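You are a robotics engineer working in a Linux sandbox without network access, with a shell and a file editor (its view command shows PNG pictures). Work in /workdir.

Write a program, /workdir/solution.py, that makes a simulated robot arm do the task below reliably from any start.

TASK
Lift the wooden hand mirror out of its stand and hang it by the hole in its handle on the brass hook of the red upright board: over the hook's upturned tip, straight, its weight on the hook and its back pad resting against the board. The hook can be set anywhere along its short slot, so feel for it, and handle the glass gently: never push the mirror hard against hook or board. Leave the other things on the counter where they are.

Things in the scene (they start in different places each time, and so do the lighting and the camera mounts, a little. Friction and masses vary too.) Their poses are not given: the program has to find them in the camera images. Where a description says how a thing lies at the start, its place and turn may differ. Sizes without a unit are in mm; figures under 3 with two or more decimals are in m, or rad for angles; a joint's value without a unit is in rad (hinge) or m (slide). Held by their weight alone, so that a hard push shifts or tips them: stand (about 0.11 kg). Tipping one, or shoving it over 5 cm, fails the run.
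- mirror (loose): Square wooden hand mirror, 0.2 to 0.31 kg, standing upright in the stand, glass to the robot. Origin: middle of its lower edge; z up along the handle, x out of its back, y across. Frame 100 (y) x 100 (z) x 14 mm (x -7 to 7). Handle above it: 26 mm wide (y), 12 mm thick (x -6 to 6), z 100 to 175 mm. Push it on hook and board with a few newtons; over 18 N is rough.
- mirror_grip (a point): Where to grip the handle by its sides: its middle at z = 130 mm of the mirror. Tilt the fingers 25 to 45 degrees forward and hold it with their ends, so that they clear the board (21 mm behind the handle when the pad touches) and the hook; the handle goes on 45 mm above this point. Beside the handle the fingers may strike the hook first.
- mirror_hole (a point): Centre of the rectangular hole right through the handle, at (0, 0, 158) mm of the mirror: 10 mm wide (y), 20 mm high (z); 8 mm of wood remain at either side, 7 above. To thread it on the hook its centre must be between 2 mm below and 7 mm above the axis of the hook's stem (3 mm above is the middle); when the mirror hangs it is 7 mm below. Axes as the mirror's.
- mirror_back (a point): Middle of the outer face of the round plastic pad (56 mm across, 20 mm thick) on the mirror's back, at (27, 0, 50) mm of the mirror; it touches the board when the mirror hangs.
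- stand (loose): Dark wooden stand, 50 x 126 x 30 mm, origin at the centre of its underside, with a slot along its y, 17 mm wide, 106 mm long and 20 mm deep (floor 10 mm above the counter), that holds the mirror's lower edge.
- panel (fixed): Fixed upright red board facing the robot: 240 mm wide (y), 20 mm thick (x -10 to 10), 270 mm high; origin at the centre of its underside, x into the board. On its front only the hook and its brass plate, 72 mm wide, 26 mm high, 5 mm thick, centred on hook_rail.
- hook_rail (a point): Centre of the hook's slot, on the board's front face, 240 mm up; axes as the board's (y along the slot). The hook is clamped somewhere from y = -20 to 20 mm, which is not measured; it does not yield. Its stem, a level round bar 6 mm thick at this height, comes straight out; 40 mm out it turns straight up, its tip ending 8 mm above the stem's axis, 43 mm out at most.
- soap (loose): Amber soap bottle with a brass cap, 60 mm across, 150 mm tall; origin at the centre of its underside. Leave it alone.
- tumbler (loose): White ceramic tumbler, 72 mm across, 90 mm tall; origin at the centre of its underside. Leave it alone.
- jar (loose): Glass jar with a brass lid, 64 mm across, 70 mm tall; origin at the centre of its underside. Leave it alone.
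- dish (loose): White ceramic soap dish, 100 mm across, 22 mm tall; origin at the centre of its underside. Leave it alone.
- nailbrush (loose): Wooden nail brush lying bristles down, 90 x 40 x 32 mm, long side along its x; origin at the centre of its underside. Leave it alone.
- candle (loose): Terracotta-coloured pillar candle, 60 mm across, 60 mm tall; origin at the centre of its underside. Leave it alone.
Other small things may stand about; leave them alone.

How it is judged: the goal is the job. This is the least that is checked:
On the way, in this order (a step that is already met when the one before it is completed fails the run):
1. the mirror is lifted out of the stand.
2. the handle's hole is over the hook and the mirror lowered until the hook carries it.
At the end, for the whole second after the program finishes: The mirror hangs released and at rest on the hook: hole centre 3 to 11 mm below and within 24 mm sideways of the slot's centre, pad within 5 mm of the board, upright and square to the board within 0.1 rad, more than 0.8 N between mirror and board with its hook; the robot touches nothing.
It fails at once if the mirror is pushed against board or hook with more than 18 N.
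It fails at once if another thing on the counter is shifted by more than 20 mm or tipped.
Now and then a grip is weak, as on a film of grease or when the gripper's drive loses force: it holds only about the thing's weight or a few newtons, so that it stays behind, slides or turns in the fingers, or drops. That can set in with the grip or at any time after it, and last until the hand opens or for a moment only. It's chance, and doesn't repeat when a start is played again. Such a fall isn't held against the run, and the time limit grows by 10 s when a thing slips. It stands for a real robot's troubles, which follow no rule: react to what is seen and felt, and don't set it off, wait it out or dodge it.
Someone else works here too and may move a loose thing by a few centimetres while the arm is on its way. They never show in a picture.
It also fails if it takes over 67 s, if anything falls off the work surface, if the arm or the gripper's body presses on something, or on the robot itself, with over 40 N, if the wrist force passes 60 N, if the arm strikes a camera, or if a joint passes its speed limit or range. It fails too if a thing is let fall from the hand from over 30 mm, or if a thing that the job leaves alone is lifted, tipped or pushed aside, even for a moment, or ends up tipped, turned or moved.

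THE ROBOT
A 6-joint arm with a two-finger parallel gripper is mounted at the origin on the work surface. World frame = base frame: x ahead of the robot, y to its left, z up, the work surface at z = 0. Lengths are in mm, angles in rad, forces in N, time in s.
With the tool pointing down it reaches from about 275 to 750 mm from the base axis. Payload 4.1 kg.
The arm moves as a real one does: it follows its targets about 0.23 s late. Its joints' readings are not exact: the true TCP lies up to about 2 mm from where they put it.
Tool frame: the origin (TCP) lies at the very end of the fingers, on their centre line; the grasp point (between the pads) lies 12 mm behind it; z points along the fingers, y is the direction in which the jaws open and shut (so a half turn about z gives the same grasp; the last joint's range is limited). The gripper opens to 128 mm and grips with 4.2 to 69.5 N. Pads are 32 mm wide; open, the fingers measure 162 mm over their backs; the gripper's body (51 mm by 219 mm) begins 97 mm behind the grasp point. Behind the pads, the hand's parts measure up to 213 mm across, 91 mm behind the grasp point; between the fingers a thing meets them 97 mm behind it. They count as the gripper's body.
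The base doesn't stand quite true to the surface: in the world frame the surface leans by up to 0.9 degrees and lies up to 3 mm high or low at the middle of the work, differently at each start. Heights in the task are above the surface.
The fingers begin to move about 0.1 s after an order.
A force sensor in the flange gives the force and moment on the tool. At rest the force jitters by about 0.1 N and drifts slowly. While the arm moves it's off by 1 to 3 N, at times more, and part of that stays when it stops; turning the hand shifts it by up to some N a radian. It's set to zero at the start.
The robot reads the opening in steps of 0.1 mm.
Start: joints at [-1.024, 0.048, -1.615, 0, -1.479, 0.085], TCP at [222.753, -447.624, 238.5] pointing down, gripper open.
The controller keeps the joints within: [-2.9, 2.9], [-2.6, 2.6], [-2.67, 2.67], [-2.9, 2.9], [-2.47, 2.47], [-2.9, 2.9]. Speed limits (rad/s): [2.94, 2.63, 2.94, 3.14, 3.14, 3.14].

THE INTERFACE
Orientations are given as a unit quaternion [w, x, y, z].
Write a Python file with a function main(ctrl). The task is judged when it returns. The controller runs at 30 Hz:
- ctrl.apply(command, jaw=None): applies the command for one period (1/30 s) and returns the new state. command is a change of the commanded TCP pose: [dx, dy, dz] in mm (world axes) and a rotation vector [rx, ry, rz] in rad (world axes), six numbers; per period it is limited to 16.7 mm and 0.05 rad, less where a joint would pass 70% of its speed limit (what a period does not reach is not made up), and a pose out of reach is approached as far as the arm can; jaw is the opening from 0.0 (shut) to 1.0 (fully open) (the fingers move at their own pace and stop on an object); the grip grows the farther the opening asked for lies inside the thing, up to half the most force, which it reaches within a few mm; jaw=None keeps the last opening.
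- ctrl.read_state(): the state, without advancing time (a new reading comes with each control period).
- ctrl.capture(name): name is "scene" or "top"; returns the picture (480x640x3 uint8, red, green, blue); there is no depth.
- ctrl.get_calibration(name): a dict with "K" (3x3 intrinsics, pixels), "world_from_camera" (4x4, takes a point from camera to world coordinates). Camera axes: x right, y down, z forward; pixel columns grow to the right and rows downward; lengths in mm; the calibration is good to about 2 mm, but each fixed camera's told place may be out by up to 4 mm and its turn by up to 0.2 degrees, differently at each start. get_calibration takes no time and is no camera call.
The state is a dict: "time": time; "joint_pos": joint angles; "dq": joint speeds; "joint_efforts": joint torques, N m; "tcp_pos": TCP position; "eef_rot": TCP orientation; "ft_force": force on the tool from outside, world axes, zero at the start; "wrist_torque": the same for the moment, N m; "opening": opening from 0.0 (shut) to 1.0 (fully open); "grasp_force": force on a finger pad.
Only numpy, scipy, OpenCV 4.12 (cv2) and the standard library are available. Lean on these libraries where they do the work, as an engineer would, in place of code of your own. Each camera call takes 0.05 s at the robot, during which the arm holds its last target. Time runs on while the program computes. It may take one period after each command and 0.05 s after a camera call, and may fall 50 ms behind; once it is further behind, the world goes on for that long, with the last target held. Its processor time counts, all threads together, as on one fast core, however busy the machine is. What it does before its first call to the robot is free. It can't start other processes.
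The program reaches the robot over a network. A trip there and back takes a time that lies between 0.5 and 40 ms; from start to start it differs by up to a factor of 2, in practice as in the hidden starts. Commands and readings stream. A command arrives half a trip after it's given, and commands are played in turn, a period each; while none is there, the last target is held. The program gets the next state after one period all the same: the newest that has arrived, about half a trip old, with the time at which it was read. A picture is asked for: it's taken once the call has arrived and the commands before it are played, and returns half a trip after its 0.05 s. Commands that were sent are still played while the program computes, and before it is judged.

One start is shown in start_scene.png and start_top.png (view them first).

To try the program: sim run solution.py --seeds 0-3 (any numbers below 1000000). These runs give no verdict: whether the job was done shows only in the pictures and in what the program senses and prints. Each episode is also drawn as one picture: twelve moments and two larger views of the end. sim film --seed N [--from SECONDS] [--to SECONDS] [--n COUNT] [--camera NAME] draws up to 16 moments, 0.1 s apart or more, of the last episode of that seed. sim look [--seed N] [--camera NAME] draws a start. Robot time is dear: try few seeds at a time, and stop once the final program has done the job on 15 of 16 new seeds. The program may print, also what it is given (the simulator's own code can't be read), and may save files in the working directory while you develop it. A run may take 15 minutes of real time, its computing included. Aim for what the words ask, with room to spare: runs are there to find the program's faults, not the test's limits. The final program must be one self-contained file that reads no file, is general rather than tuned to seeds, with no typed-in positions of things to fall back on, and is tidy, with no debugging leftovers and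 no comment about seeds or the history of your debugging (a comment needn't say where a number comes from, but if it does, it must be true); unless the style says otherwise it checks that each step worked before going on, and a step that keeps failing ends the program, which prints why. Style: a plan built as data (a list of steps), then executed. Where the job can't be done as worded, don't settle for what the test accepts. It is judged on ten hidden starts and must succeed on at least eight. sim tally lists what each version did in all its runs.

View /workdir/start_scene.png

View /workdir/start_top.png

```bash
cd /workdir; ls -la; sim --help; sim run --help; sim look --help; sim film --help; nproc; python3 -V
```

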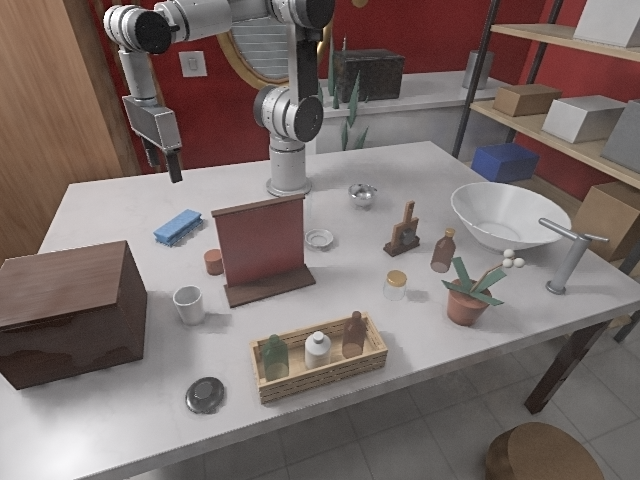

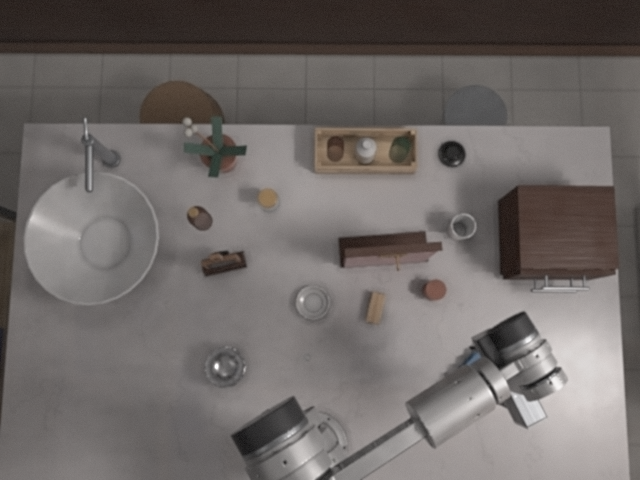

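```text
total 772
drwxr-xr-x  3 agent agent   4096 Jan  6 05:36 .
drwxr-xr-x 23 root  root    4096 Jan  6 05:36 ..
drwxr-xr-x  2 agent agent   4096 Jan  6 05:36 pics
-rw-r--r--  1 agent agent 417211 Jan  1  1970 start_scene.png
-rw-r--r--  1 agent agent 358777 Jan  1  1970 start_top.png
usage: sim [-h] {run,look,film,tally} ...

positional arguments:
  {run,look,film,tally}

options:
  -h, --help            show this help message and exit
usage: sim run [-h] [--seeds SEEDS] [--film] program

positional arguments:
  program

options:
  -h, --help     show this help message and exit
  --seeds SEEDS
  --film
usage: sim look [-h] [--seed SEED] [--camera CAMERA]

options:
  -h, --help       show this help message and exit
  --seed SEED
  --camera CAMERA
usage: sim film [-h] [--seed SEED] [--from START] [--to STOP] [--n N]
                [--camera CAMERA]

options:
  -h, --help       show this help message and exit
  --seed SEED
  --from START
  --to STOP
  --n N
  --camera CAMERA
4
Python 3.13.15
```

```bash
cd /workdir; ls pics; sim tally; for s in 1 2 3; do sim look --seed $s; done; ls -la pics
```

```text
no runs yet
picture: /workdir/pics/look_1.png
picture: /workdir/pics/look_2.png
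picture: /workdir/pics/look_3.png
total 1300
drwxr-xr-x 2 agent agent   4096 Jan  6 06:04 .
drwxr-xr-x 3 agent agent   4096 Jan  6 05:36 ..
-rw-r--r-- 1 agent agent 450219 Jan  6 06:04 look_1.png
-rw-r--r-- 1 agent agent 436447 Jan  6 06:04 look_2.png
-rw-r--r-- 1 agent agent 433746 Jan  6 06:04 look_3.png
```

View /workdir/pics/look_1.png

```bash
cd /workdir; mkdir -p data; cat > grab.py <<'E'
import numpy as np, cv2, pickle, hashlib, time
def main(ctrl):
    d={}
    for n in ("scene","top"):
        d[n]=[ctrl.capture(n) for _ in range(4)]
        d[n+"_cal"]=ctrl.get_calibration(n)
    d["state"]=ctrl.read_state()
    import os
    k=len(os.listdir("/workdir/data"))
    name="/workdir/data/g_%s.pkl"%hashlib.md5(np.array(d["top_cal"]["world_from_camera"]).tobytes()).hexdigest()[:6]
    pickle.dump(d,open(name,"wb"))
    print(name); print(d["state"], d["top_cal"], d["scene_cal"])
E
sim run grab.py --seeds 0-1; ls data pics
```

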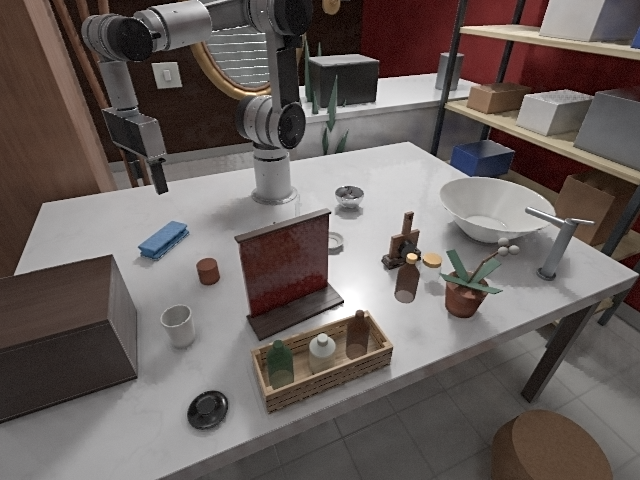

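```text
seed 0: ran (1.75 s)
  peaks (forces smoothed over 0.04 s; joint_speed as a share of its limit): {'wrist_N': 0.03, 'joint_speed': 0.0}
  printed:
    /workdir/data/g_260e8f.pkl
    {'time': 0.45, 'joint_pos': array([-1.02409548e+00,  4.81829573e-02, -1.61560773e+00,  8.16071939e-05,
           -1.47894903e+00,  8.48994075e-02]), 'dq': array([-2.27649979e-03,  8.24210035e-05,  8.47747875e-04, -2.26944509e-03,
           -2.89477908e-03,  1.38275229e-04]), 'joint_efforts': array([-1.75199505e-01, -3.64614366e+01,  3.02988576e+01, -1.38249592e+00,
            6.81713450e-02, -2.38181893e-02]), 'tcp_pos': array([ 222.5172812 , -447.17127123,  237.97166041]), 'eef_rot': array([-2.95770495e-04,  8.50163029e-01, -5.26519224e-01, -4.93061255e-04]), 'ft_force': array([ 0.21530717, -0.08955169,  0.22902636]), 'wrist_torque': array([-0.0061268 , -0.01333628, -0.01071671]), 'grasp_force': 0.0, 'opening': 1.0001556420233462} {'K': array([[631.42946617,   0.        , 322.52859272],
           [  0.        , 631.42946617, 245.39282234],
           [  0.        ,   0.        ,   1.        ]]), 'world_from_camera': array([[-5.89313913e-03, -9.87325731e-01,  1.58597517e-01,
             2.96713759e+02],
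           [-9.99953640e-01,  7.02613884e-03,  6.58409888e-03,
            -5.43061248e+01],
           [-7.61497841e-03, -1.58551363e-01, -9.87321365e-01,
             1.84378760e+03],
           [ 0.00000000e+00,  0.00000000e+00,  0.00000000e+00,
             1.00000000e+00]])} {'K': array([[354.05042708,   0.        , 321.66824481],
           [  0.        , 354.05042708, 234.5580089 ],
           [  0.        ,   0.        ,   1.        ]]), 'world_from_camera': array([[ 3.71380506e-01,  5.63188037e-01, -7.38170546e-01,
             1.31765899e+03],
           [ 9.28412531e-01, -2.15613525e-01,  3.02590449e-01,
            -3.40477335e+02],
           [ 1.12557677e-02, -7.97702979e-01, -6.02945491e-01,
             7.73044609e+02],
           [ 0.00000000e+00,  0.00000000e+00,  0.00000000e+00,
             1.00000000e+00]])}
seed 1: ran (1.74 s)
  peaks (forces smoothed over 0.04 s; joint_speed as a share of its limit): {'wrist_N': 0.02, 'joint_speed': 0.0}
  printed:
    /workdir/data/g_c8c28d.pkl
    {'time': 0.4417, 'joint_pos': array([-1.02410504e+00,  4.85732632e-02, -1.61561090e+00,  7.24187536e-05,
           -1.47894375e+00,  8.49001422e-02]), 'dq': array([ 0.00139266,  0.00120752,  0.00135998,  0.00060639, -0.00158458,
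           -0.00036482]), 'joint_efforts': array([ 2.87592380e-01, -3.24352857e+01,  3.02923449e+01, -1.32240782e+00,
            1.48715083e-02, -9.60797765e-03]), 'tcp_pos': array([ 222.49411647, -447.14937809,  237.77644328]), 'eef_rot': array([-3.79527543e-04,  8.50160427e-01, -5.26523179e-01, -6.68215683e-04]), 'ft_force': array([-0.09055596, -0.26805447, -0.08416087]), 'wrist_torque': array([-0.00082244,  0.00209984,  0.00308245]), 'grasp_force': 0.0, 'opening': 1.0001556420233462} {'K': array([[631.42946617,   0.        , 322.52859272],
           [  0.        , 631.42946617, 245.39282234],
           [  0.        ,   0.        ,   1.        ]]), 'world_from_camera': array([[-2.00416790e-02, -9.88198566e-01,  1.51861533e-01,
             3.04380889e+02],
           [-9.99794321e-01,  2.02808788e-02,  2.61982502e-05,
            -2.75608394e+01],
           [-3.10577443e-03, -1.51829774e-01, -9.88401778e-01,
             1.86702260e+03],
           [ 0.00000000e+00,  0.00000000e+00,  0.00000000e+00,
             1.00000000e+00]])} {'K': array([[354.05042708,   0.        , 321.66824481],
           [  0.        , 354.05042708, 234.5580089 ],
           [  0.        ,   0.        ,   1.        ]]), 'world_from_camera': array([[ 3.99881305e-01,  5.22370787e-01, -7.53142552e-01,
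             1.32846654e+03],
           [ 9.16565358e-01, -2.26377126e-01,  3.29638198e-01,
            -3.55409075e+02],
           [ 1.69911857e-03, -8.22120525e-01, -5.69310947e-01,
             7.27320962e+02],
           [ 0.00000000e+00,  0.00000000e+00,  0.00000000e+00,
             1.00000000e+00]])}
2 run
data:
g_260e8f.pkl
g_c8c28d.pkl

pics:
look_1.png
look_2.png
look_3.png
```

```bash
cd /workdir; mv data/g_260e8f.pkl data/s0.pkl; mv data/g_c8c28d.pkl data/s1.pkl; sim run grab.py --seeds 2-13 > g.log; python3 - <<'E'
import re,os
t=open('g.log').read()
for s,n in re.findall(r'seed (\d+):.*?(/workdir/data/g_\w+\.pkl)',t,re.S): os.rename(n,f'data/s{s}.pkl')
E
cat > v.py <<'E'
import numpy as np, cv2, pickle
def load(s): return pickle.load(open(f'/workdir/data/s{s}.pkl','rb'))
def proj(cal,P):
    T=np.linalg.inv(cal['world_from_camera']); p=(np.atleast_2d(P)@T[:3,:3].T+T[:3,3])@cal['K'].T
    return p[:,:2]/p[:,2:]
if __name__=='__main__':
    a=[];b=[]
    for s in range(12):
        d=load(s)
        a.append(cv2.resize(np.mean(d['top'],0).astype('u1')[150:350,150:500],None,fx=1.5,fy=1.5,interpolation=cv2.INTER_CUBIC))
        b.append(cv2.resize(np.mean(d['scene'],0).astype('u1')[150:350,150:500],None,fx=1.5,fy=1.5,interpolation=cv2.INTER_CUBIC))
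    for n,x in (('a',a),('b',b)):
        cv2.imwrite(f'pics/{n}.png',np.vstack([np.hstack(x[i:i+3]) for i in range(0,12,3)])[...,::-1])
E
python3 v.py
```

View /workdir/pics/a.png

View /workdir/pics/b.png

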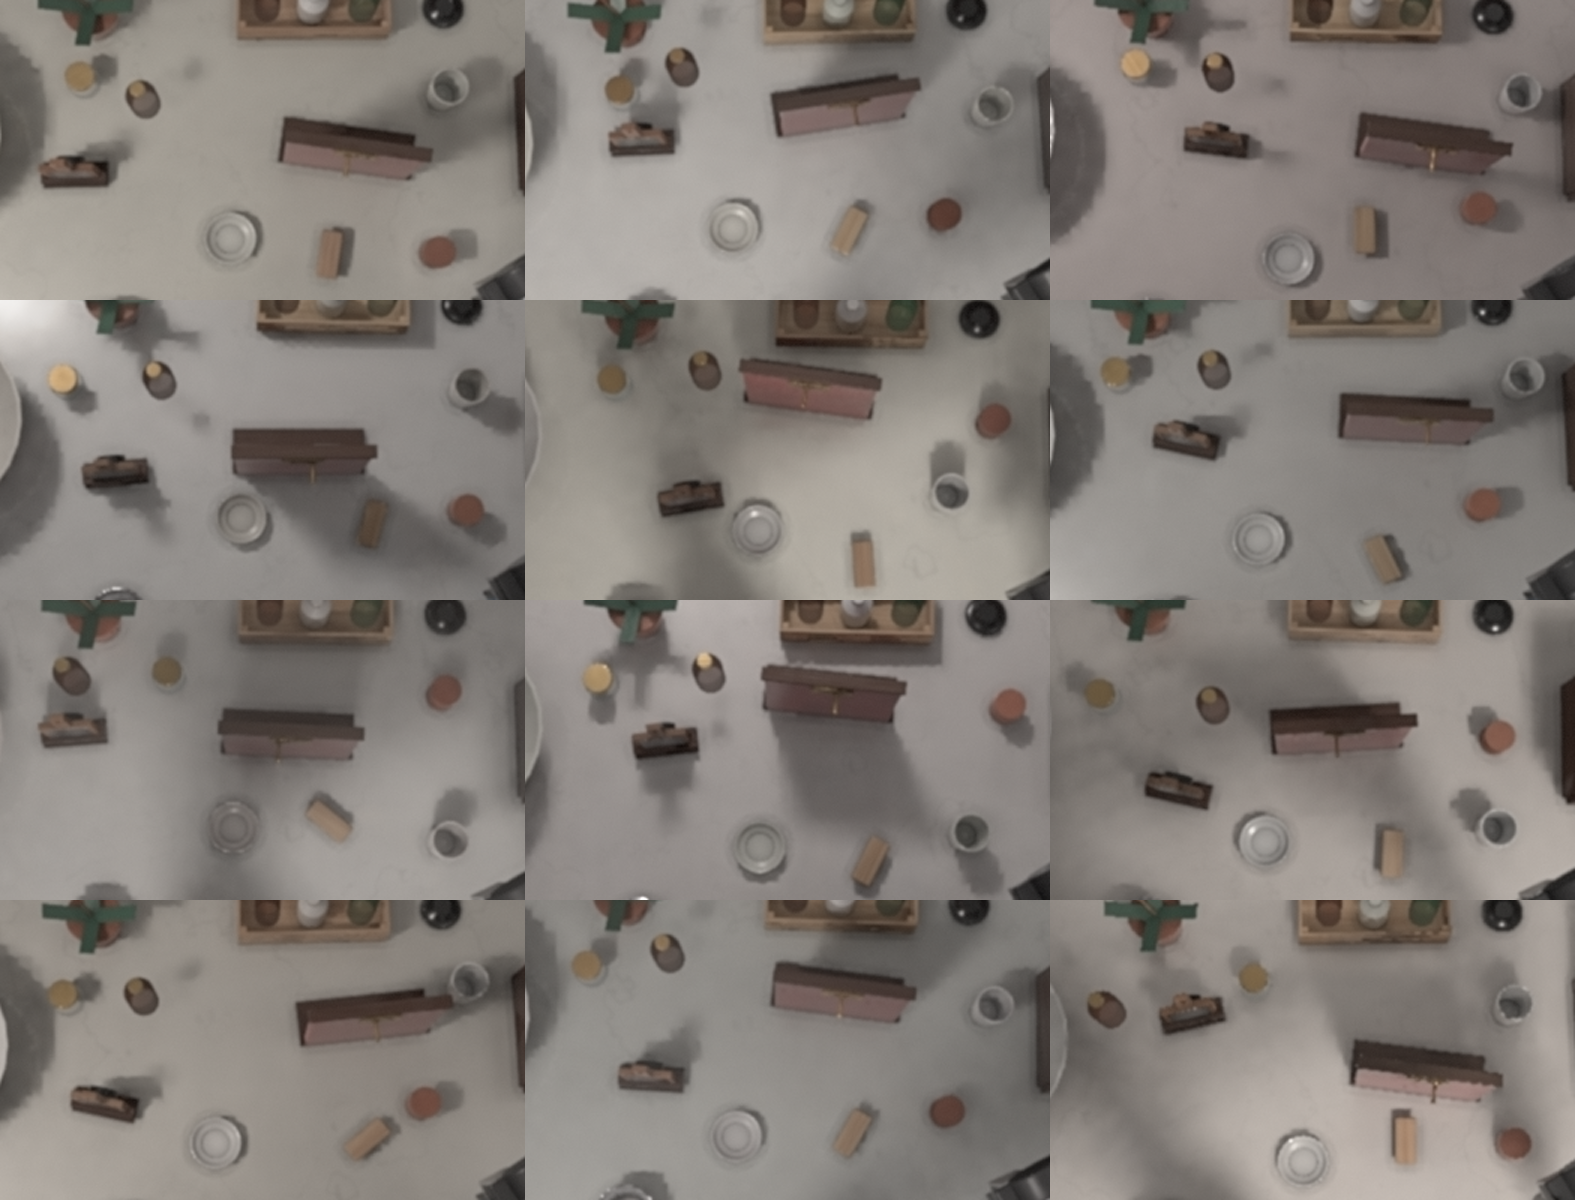

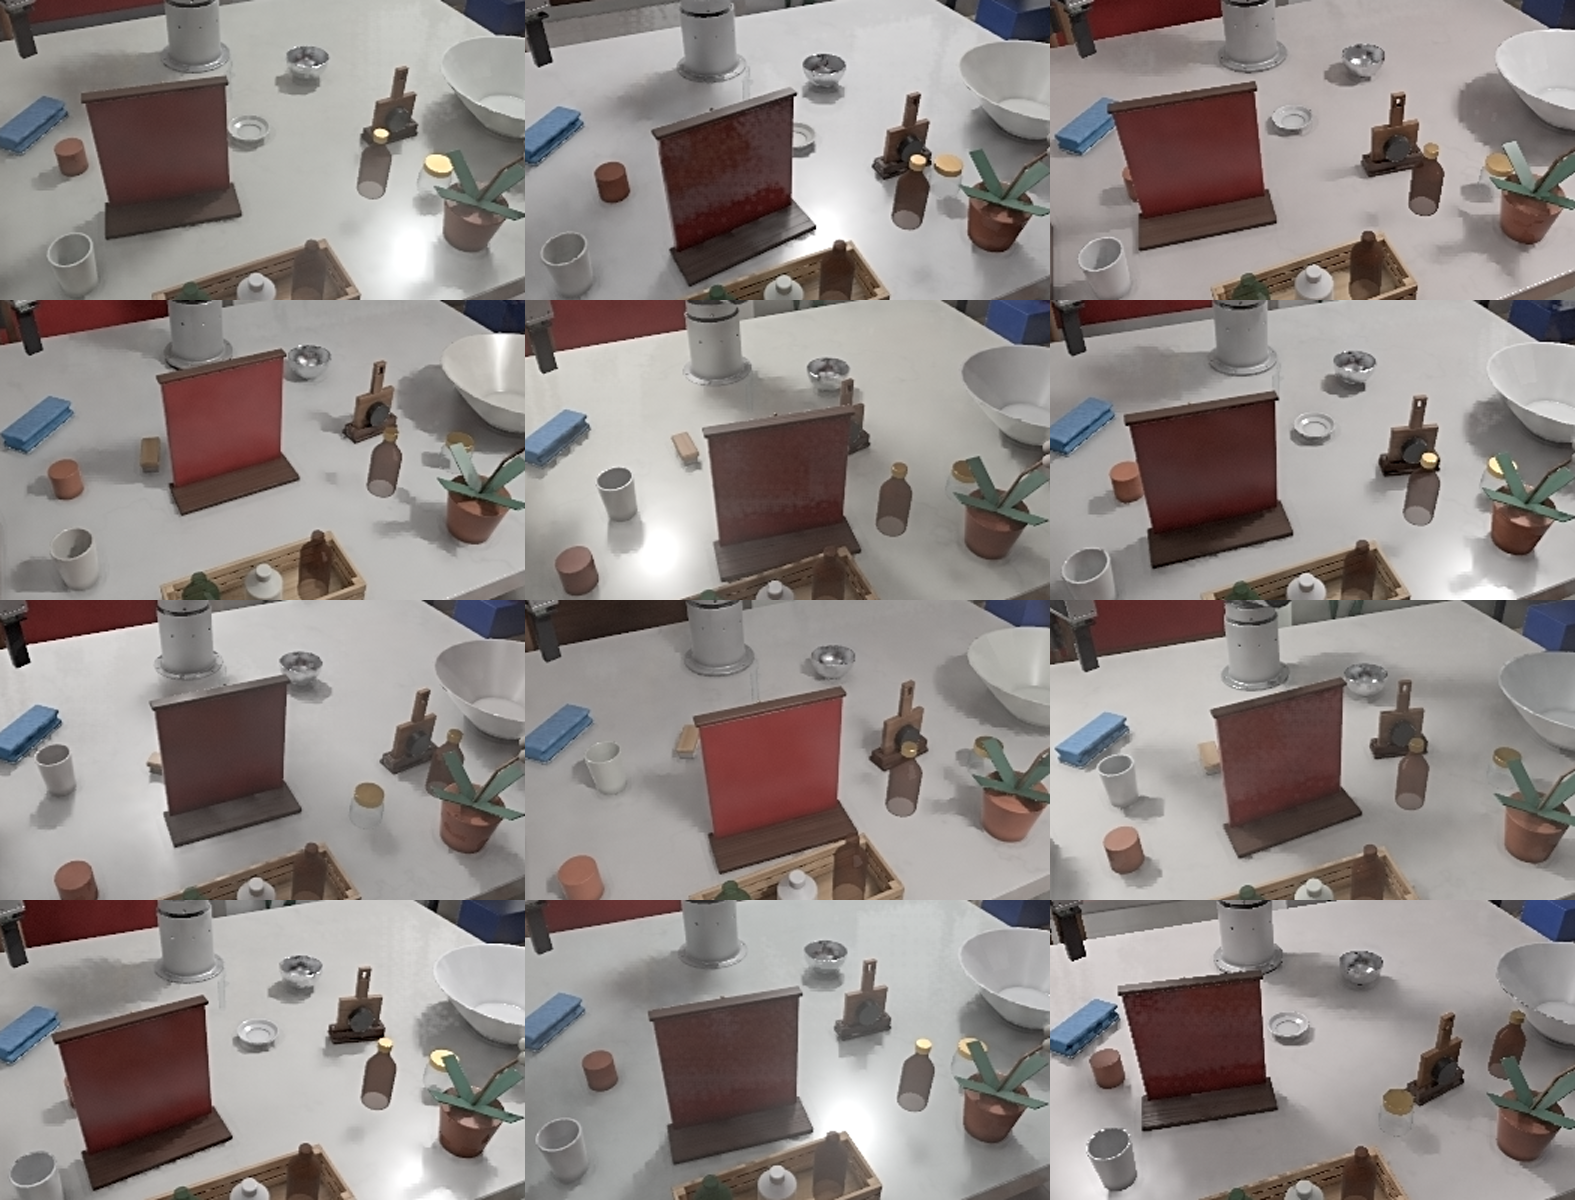

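```bash
cd /workdir; cat > z.py <<'E'
from v import *
def crop(s,cam,c,w,h,f):
    im=np.mean(load(s)[cam],0).astype('f4')
    x=cv2.resize(im[c[1]-h:c[1]+h,c[0]-w:c[0]+w],None,fx=f,fy=f,interpolation=cv2.INTER_CUBIC)
    return np.clip(x*1.4,0,255).astype('u1')
r1=np.hstack([crop(0,'top',(387,250),64,32,6),crop(7,'top',(356,212),64,32,6)])
r2=np.hstack([crop(0,'top',(200,264),24,24,8),crop(7,'top',(243,243),24,24,8),crop(0,'scene',(410,222),32,32,6),crop(9,'scene',(388,220),32,32,6)])
r3=np.hstack([crop(0,'scene',(258,255),64,56,6),crop(7,'scene',(315,268),64,56,6)])
cv2.imwrite('pics/a.png',np.vstack([r1,r2,r3])[...,::-1])
d=load(0)
for c in('top','scene'): print(np.std(np.array(d[c],float),0).mean())
E
python3 z.py
```

View /workdir/pics/a.png

```text
1.172284144387086
1.4515257166317956
```

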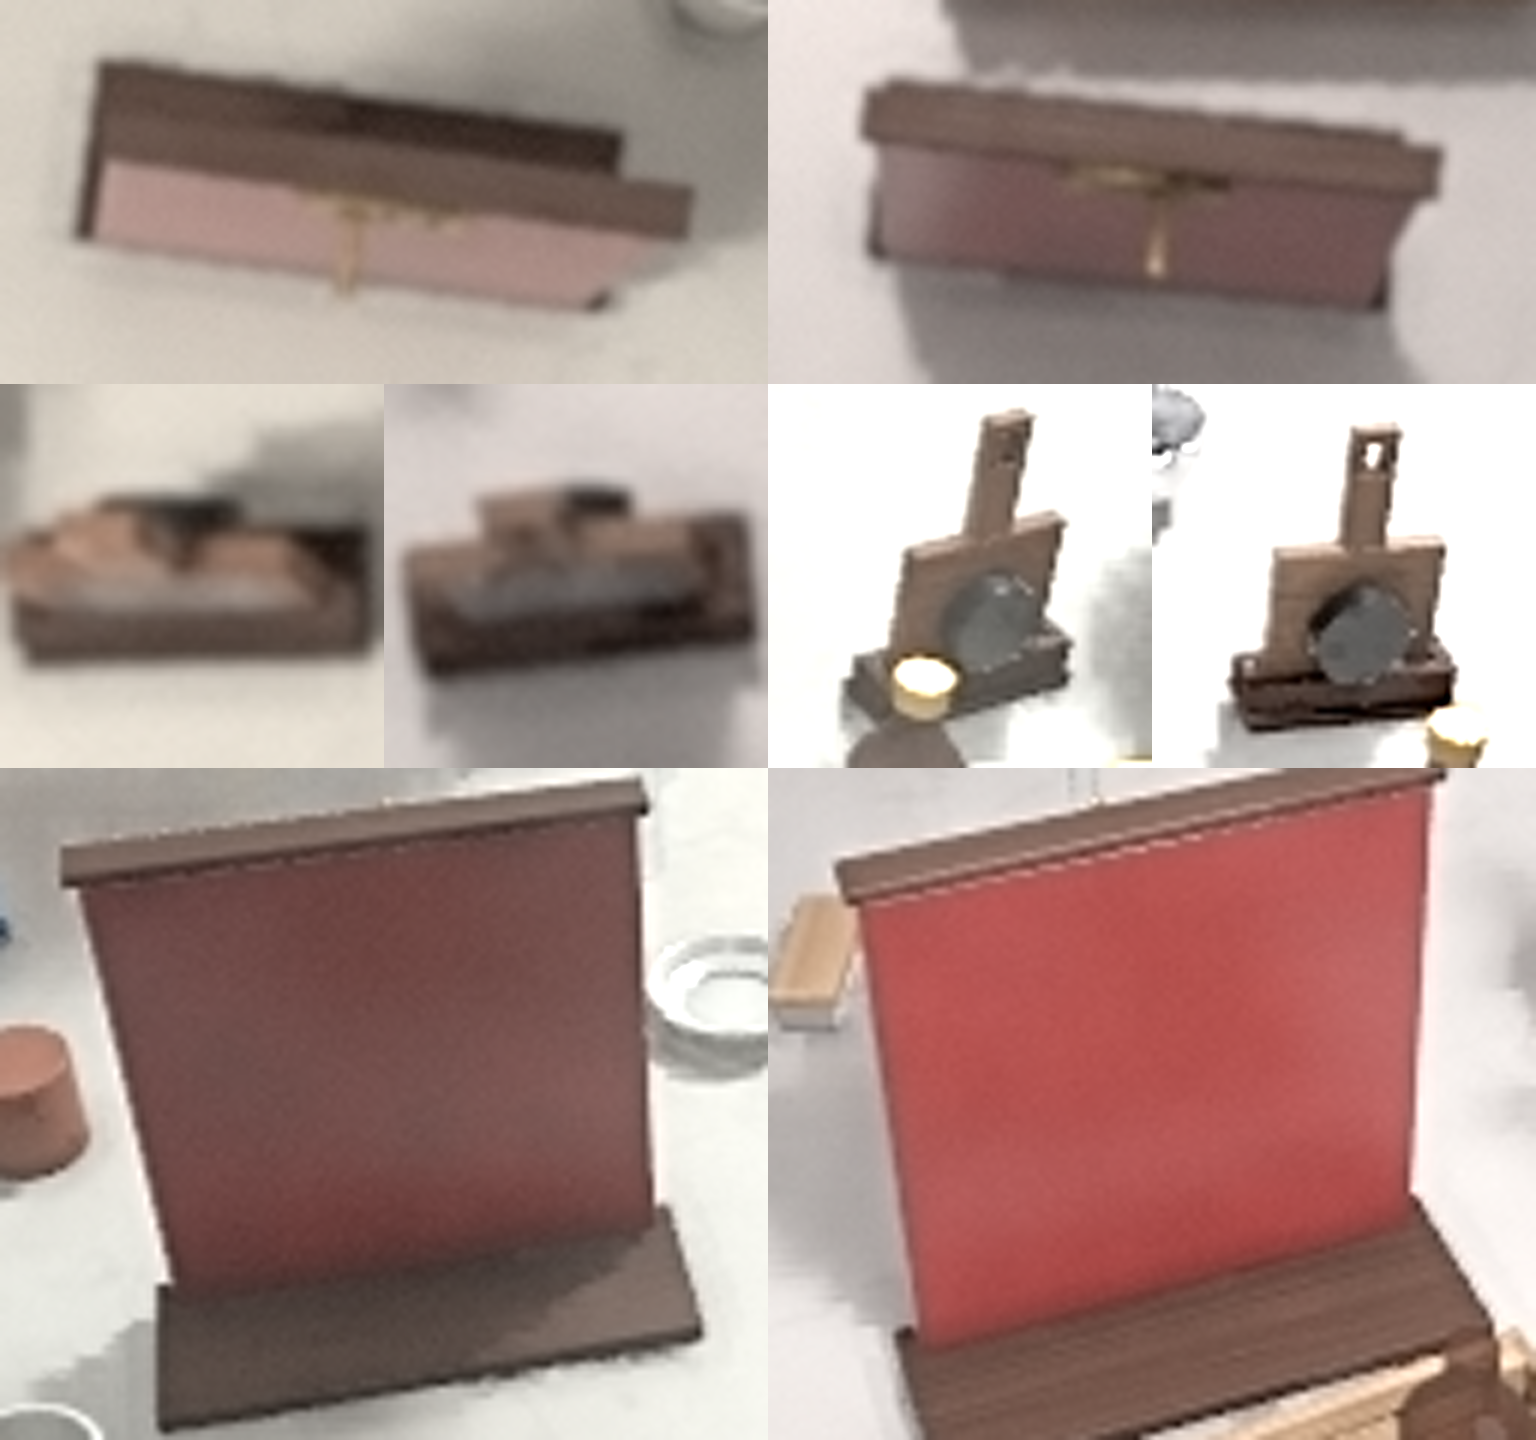

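```bash
cd /workdir; cat > vis.py <<'E'
import cv2
import numpy as np
from scipy.spatial.transform import Rotation

cv2.setNumThreads(1)

def pose(position, yaw=0.0, pitch=0.0, roll=0.0):
    T = np.eye(4)
    T[:3, :3] = Rotation.from_euler("ZYX", [yaw, pitch, roll]).as_matrix()
    T[:3, 3] = position
    return T

def transform(T, points):
    return np.asarray(points, float) @ T[:3, :3].T + T[:3, 3]

class Solid:
    """A convex prism along x, from its outline in (y, z), listed anticlockwise."""
    def __init__(self, x0, x1, outline):
        n = len(outline)
        self.corners = np.array([(x, y, z) for x in (x0, x1) for y, z in outline], float)
        self.faces = [list(range(n))[::-1], list(range(n, 2 * n))]
        self.faces += [[i, (i + 1) % n, n + (i + 1) % n, n + i] for i in range(n)]
        a, b, c = (self.corners[[f[k] for f in self.faces]] for k in range(3))
        self.normals = np.cross(b - a, c - b)
        self.levels = np.sum(self.normals * a, axis=1)
        self.shades = [0, 1] + [2 + 4 * i // n for i in range(n)]

def box(x0, x1, y0, y1, z0, z1):
    return Solid(x0, x1, [(y0, z0), (y1, z0), (y1, z1), (y0, z1)])

def disc(x0, x1, z, r):
    a = np.arange(12) * np.pi / 6
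    return Solid(x0, x1, list(zip(r * np.cos(a), z + r * np.sin(a))))

class View:
    def __init__(self, name, image, cal):
        self.name = name
        self.image = image.astype(np.float32)
        T = np.asarray(cal["world_from_camera"], float)
        self.eye = T[:3, 3]
        self.P = np.asarray(cal["K"], float) @ np.linalg.inv(T)[:3]
        self.blur = {"top": 0.9, "scene": 0.5}[name]
    def project(self, pts):
        p = np.asarray(pts, float) @ self.P[:, :3].T + self.P[:, 3]
        return p[..., :2] / p[..., 2:]

GRID = 4.0
AREA = (200.0, -600.0, 850.0, 600.0)

def search(cues, yaws=np.linspace(-0.6, 0.6, 21)):
    """cues: (view, feature image, points, weight)"""
    margin = 50
    nx, ny = int((AREA[2] - AREA[0]) / GRID), int((AREA[3] - AREA[1]) / GRID)
    score = np.zeros((len(yaws), ny, nx), np.float32)
    turns = [pose((0, 0, 0), yaw) for yaw in yaws]
    for view, feature, points, weight in cues:
        points = np.array(points, float)
        for z in np.unique(points[:, 2]):
            plane = np.array([[GRID, 0, AREA[0] - margin * GRID], [0, GRID, AREA[1] - margin * GRID], [0, 0, z], [0, 0, 1]])
            flat = cv2.warpPerspective(feature, view.P @ plane, (nx + 2 * margin, ny + 2 * margin), flags=cv2.INTER_LINEAR | cv2.WARP_INVERSE_MAP)
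            flat *= weight / len(points)
            for layer, turn in zip(score, turns):
                for i, j, _ in np.rint(transform(turn, points[points[:, 2] == z]) / GRID).astype(int) + margin:
                    layer += flat[j:j + ny, i:i + nx]
    k, j, i = np.unravel_index(score.argmax(), score.shape)
    return np.array([AREA[0] + i * GRID, AREA[1] + j * GRID, yaws[k]]), float(score.max())

def lattice(xs, ys, zs):
    return [(x, y, z) for x in xs for y in ys for z in zs]

def darkness(view):
    g = view.image[..., 2]
    level = cv2.morphologyEx(cv2.blur(g, (3, 3)), cv2.MORPH_CLOSE, np.ones((41, 41), np.uint8))
    return np.clip((0.8 - g / (level + 1)) / 0.3, 0, 1)

def redness(view):
    r, g, b = cv2.split(cv2.blur(view.image, (3, 3)))
    return np.clip(((r - 2 * g + b) / (r + 10) - 0.1) / 0.1, 0, 1)

def warmth(view):
    r, _, b = cv2.split(view.image)
    return np.clip(((r - b) / (r + 10) - 0.1) / 0.12, 0, 1)

def find_board(top, scene):
    red, dark = redness(scene), darkness(top)
    ys = np.linspace(-112, 112, 7); zs = (25, 100, 175, 250)
    return search([(scene, red, lattice([10], ys, zs), 1),
                   (scene, red, lattice([10], (-135, 135), zs) + lattice([10], ys[1::2], (-5, 295)), -1),
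                   (top, dark, lattice((-6, 6), ys, [275]), 1),
                   (top, dark, lattice([-22], ys, [0]), -1)])

def find_stand(top, scene):
    dark, wood = darkness(top), warmth(scene)
    ys = np.linspace(-56, 56, 6)
    return search([(top, dark, lattice((-19, 0, 19), ys, [30]), 1),
                   (top, dark, lattice((-38, 42), ys, [30]) + lattice((-15, 0, 15), (-78, 78), [30]), -1),
                   (top, warmth(top), lattice([0], (-40, -20, 0, 20, 40), [110]), .3),
                   (scene, wood, lattice([0], (-6, 6), (125, 150, 175)), .3),
                   (scene, wood, lattice([0], (-28, 28), (125, 150, 175)), -.3)])

SUB = 4
class Patch:
    def __init__(self, view, placed, hidden, blur, shift=(0, 0)):
        self.view, self.blur = view, np.hypot(view.blur, blur)
        px = np.vstack([view.project(transform(T, s.corners)) for T, s in placed]) + shift
        pad = 7 + int(2 * blur)
        self.lo = np.clip(px.min(0).astype(int) - pad, 0, (632, 472))
        hi = np.clip(px.max(0).astype(int) + pad, self.lo + 8, (640, 480))
        self.size = tuple(int(v) for v in hi - self.lo)
        raw = view.image[self.lo[1]:hi[1], self.lo[0]:hi[0]]
        self.seen = cv2.GaussianBlur(raw, (0, 0), blur) if blur else raw
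        labels = self.labels(placed, shift)
        cover = self.shrink((labels > 0).astype(np.float32))
        blocked = self.shrink((self.labels(hidden, shift) > 0).astype(np.float32)) > 0.03
        free = ((cover < 0.02) & ~blocked).astype(np.float32)
        spread = lambda a: cv2.GaussianBlur(a, (0, 0), 1.5 + blur) + 1e-3 * cv2.blur(a, (25, 25))
        self.background = spread(raw * free[..., None]) / (spread(free)[..., None] + 1e-9)
        self.used = (cover > 0.002) & ~blocked
        ids = np.flatnonzero(np.bincount(labels.ravel())[1:]) + 1
        self.colours = np.zeros((256, 1, 4), np.uint8)
        if self.used.sum() < 30: self.used[:] = False; return
        A = np.stack([self.shrink((labels == i).astype(np.float32))[self.used] for i in ids], 1)
        b = (self.seen - self.background * (1 - cover[..., None]))[self.used]
        mean = b.sum(0) / A.sum()
        c = np.linalg.solve(A.T @ A + 0.3 * np.eye(len(ids)), A.T @ b + 0.3 * mean)
        self.colours[ids, 0, :3] = np.clip(np.rint(c), 0, 255)
        self.colours[ids, 0, 3] = 255
    def labels(self, placed, shift):
        out = np.zeros((self.size[1] * SUB, self.size[0] * SUB), np.uint8)
        for k, (T, s) in enumerate(placed):
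            px = (self.view.project(transform(T, s.corners)) + shift - self.lo + 0.5) * SUB - 0.5
            px = np.rint(px * 16).astype(np.int32)
            eye = (self.view.eye - T[:3, 3]) @ T[:3, :3]
            for f in np.flatnonzero(s.normals @ eye > s.levels):
                cv2.fillConvexPoly(out, px[s.faces[f]], 1 + 6 * k + s.shades[f], shift=4)
        return out
    def shrink(self, fine):
        return cv2.GaussianBlur(cv2.resize(fine, self.size, interpolation=cv2.INTER_AREA).astype(np.float32), (0, 0), self.blur)
    def draw(self, placed, shift):
        l = self.labels(placed, shift)
        d = self.shrink(cv2.LUT(cv2.merge([l] * 4), self.colours))
        return d[..., :3] + self.background * (1 - d[..., 3:] / 255)

def fit(views, model, start, spread, step, hidden=lambda v: [], blurs=(1.5, 1.5, .8, .8, 0, 0, 0), slack=1.0, dbg=None):
    n = len(start)
    p0 = np.r_[start, np.zeros(2 * len(views))]
    prior = 1 / np.r_[spread, np.full(2 * len(views), slack)] ** 2
    p = p0.copy()
    for blur in blurs:
        H, g = np.diag(prior), prior * (p0 - p)
        q = []
        for k, view in enumerate(views):
            own = [n + 2 * k, n + 2 * k + 1]
            placed = model(p[:n], view)
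            patch = Patch(view, placed, hidden(view), blur, p[own])
            if not patch.used.any(): q.append(0); continue
            drawn = patch.draw(placed, p[own])
            cols = [(patch.draw(model(p[:n] + d, view), p[own]) - patch.draw(model(p[:n] - d, view), p[own])) / (2 * d.sum()) for d in np.diag(step)]
            cols += [(patch.draw(placed, p[own] + d) - patch.draw(placed, p[own] - d)) for d in np.eye(2) * .5]
            J = np.stack([c[patch.used].ravel() for c in cols], 1)
            r = (patch.seen - drawn)[patch.used]
            w = np.repeat(1 / (1 + (r ** 2).mean(1) / 15 ** 2), 3) / 30 ** 2
            idx = list(range(n)) + own
            H[np.ix_(idx, idx)] += J.T @ (J * w[:, None])
            g[idx] += J.T @ (w * r.ravel())
            q.append(1 - np.abs(r).sum() / np.abs(patch.seen - patch.background)[patch.used].sum())
            if dbg is not None: dbg[view.name] = (patch.seen, drawn * (0.6+0.4*patch.used[..., None]))
        p += np.linalg.solve(H, g)
    return p[:n], p[n:], q
E
cat > t1.py <<'E'
from vis import *
from v import load
import time
def views(s):
    d=load(s); return [View(n,np.mean(d[n][:2],0),d[n+'_cal']) for n in('top','scene')]
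if __name__=='__main__':
  for s in range(14):
    V=views(s); t=time.process_time()
    b=find_board(*V); m=find_stand(*V); print(s,b,m,round(time.process_time()-t,2))
E
python3 t1.py
```

```text
0 (array([ 5.44e+02, -2.12e+02, -1.20e-01]), 1.9266250133514404) (array([5.32e+02, 3.08e+02, 1.80e-01]), 1.3888462781906128) 0.08
1 (array([ 6.36e+02, -1.48e+02,  1.20e-01]), 1.8313565254211426) (array([ 6.00e+02,  2.48e+02, -6.00e-02]), 1.2852013111114502) 0.07
2 (array([ 5.64e+02, -2.64e+02, -1.80e-01]), 1.8826122283935547) (array([ 5.88e+02,  1.32e+02, -1.80e-01]), 1.4884231090545654) 0.07
3 (array([512., -92.,   0.]), 1.5455163717269897) (array([5.00e+02, 2.64e+02, 1.80e-01]), 1.4059863090515137) 0.07
4 (array([ 6.76e+02, -6.40e+01, -1.20e-01]), 1.6103259325027466) (array([4.8e+02, 1.6e+02, 1.8e-01]), 1.4859153032302856) 0.07
5 (array([ 6.00e+02, -2.32e+02, -6.00e-02]), 1.7391804456710815) (array([ 5.88e+02,  1.92e+02, -1.80e-01]), 1.4006385803222656) 0.07
6 (array([ 5.84e+02, -1.00e+02, -6.00e-02]), 1.7518211603164673) (array([6.12e+02, 3.20e+02, 1.20e-01]), 1.3550922870635986) 0.07
7 (array([ 6.48e+02, -1.04e+02, -6.00e-02]), 1.4405568838119507) (array([5.80e+02, 2.16e+02, 1.20e-01]), 1.387671947479248) 0.07
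8 (array([ 5.88e+02, -1.04e+02,  6.00e-02]), 1.9312716722488403) (array([ 4.92e+02,  2.04e+02, -1.80e-01]), 1.5443966388702393) 0.07
9 (array([ 6.12e+02, -2.44e+02,  1.20e-01]), 1.8192251920700073) (array([ 4.80e+02,  2.64e+02, -2.40e-01]), 1.4065771102905273) 0.07
10 (array([ 6.40e+02, -1.44e+02, -1.20e-01]), 1.6685611009597778) (array([ 4.96e+02,  2.08e+02, -1.20e-01]), 1.147986888885498) 0.07
11 (array([ 5.04e+02, -2.28e+02, -1.80e-01]), 1.8744207620620728) (array([6.44e+02, 2.16e+02, 2.40e-01]), 1.5172516107559204) 0.07
12 (array([ 6.72e+02, -8.80e+01, -6.00e-02]), 1.7922286987304688) (array([6.08e+02, 2.84e+02, 1.80e-01]), 1.5193119049072266) 0.07
13 (array([ 6.12e+02, -1.00e+02, -6.00e-02]), 1.8553773164749146) (array([4.72e+02, 2.40e+02, 1.80e-01]), 1.4971603155136108) 0.07
```

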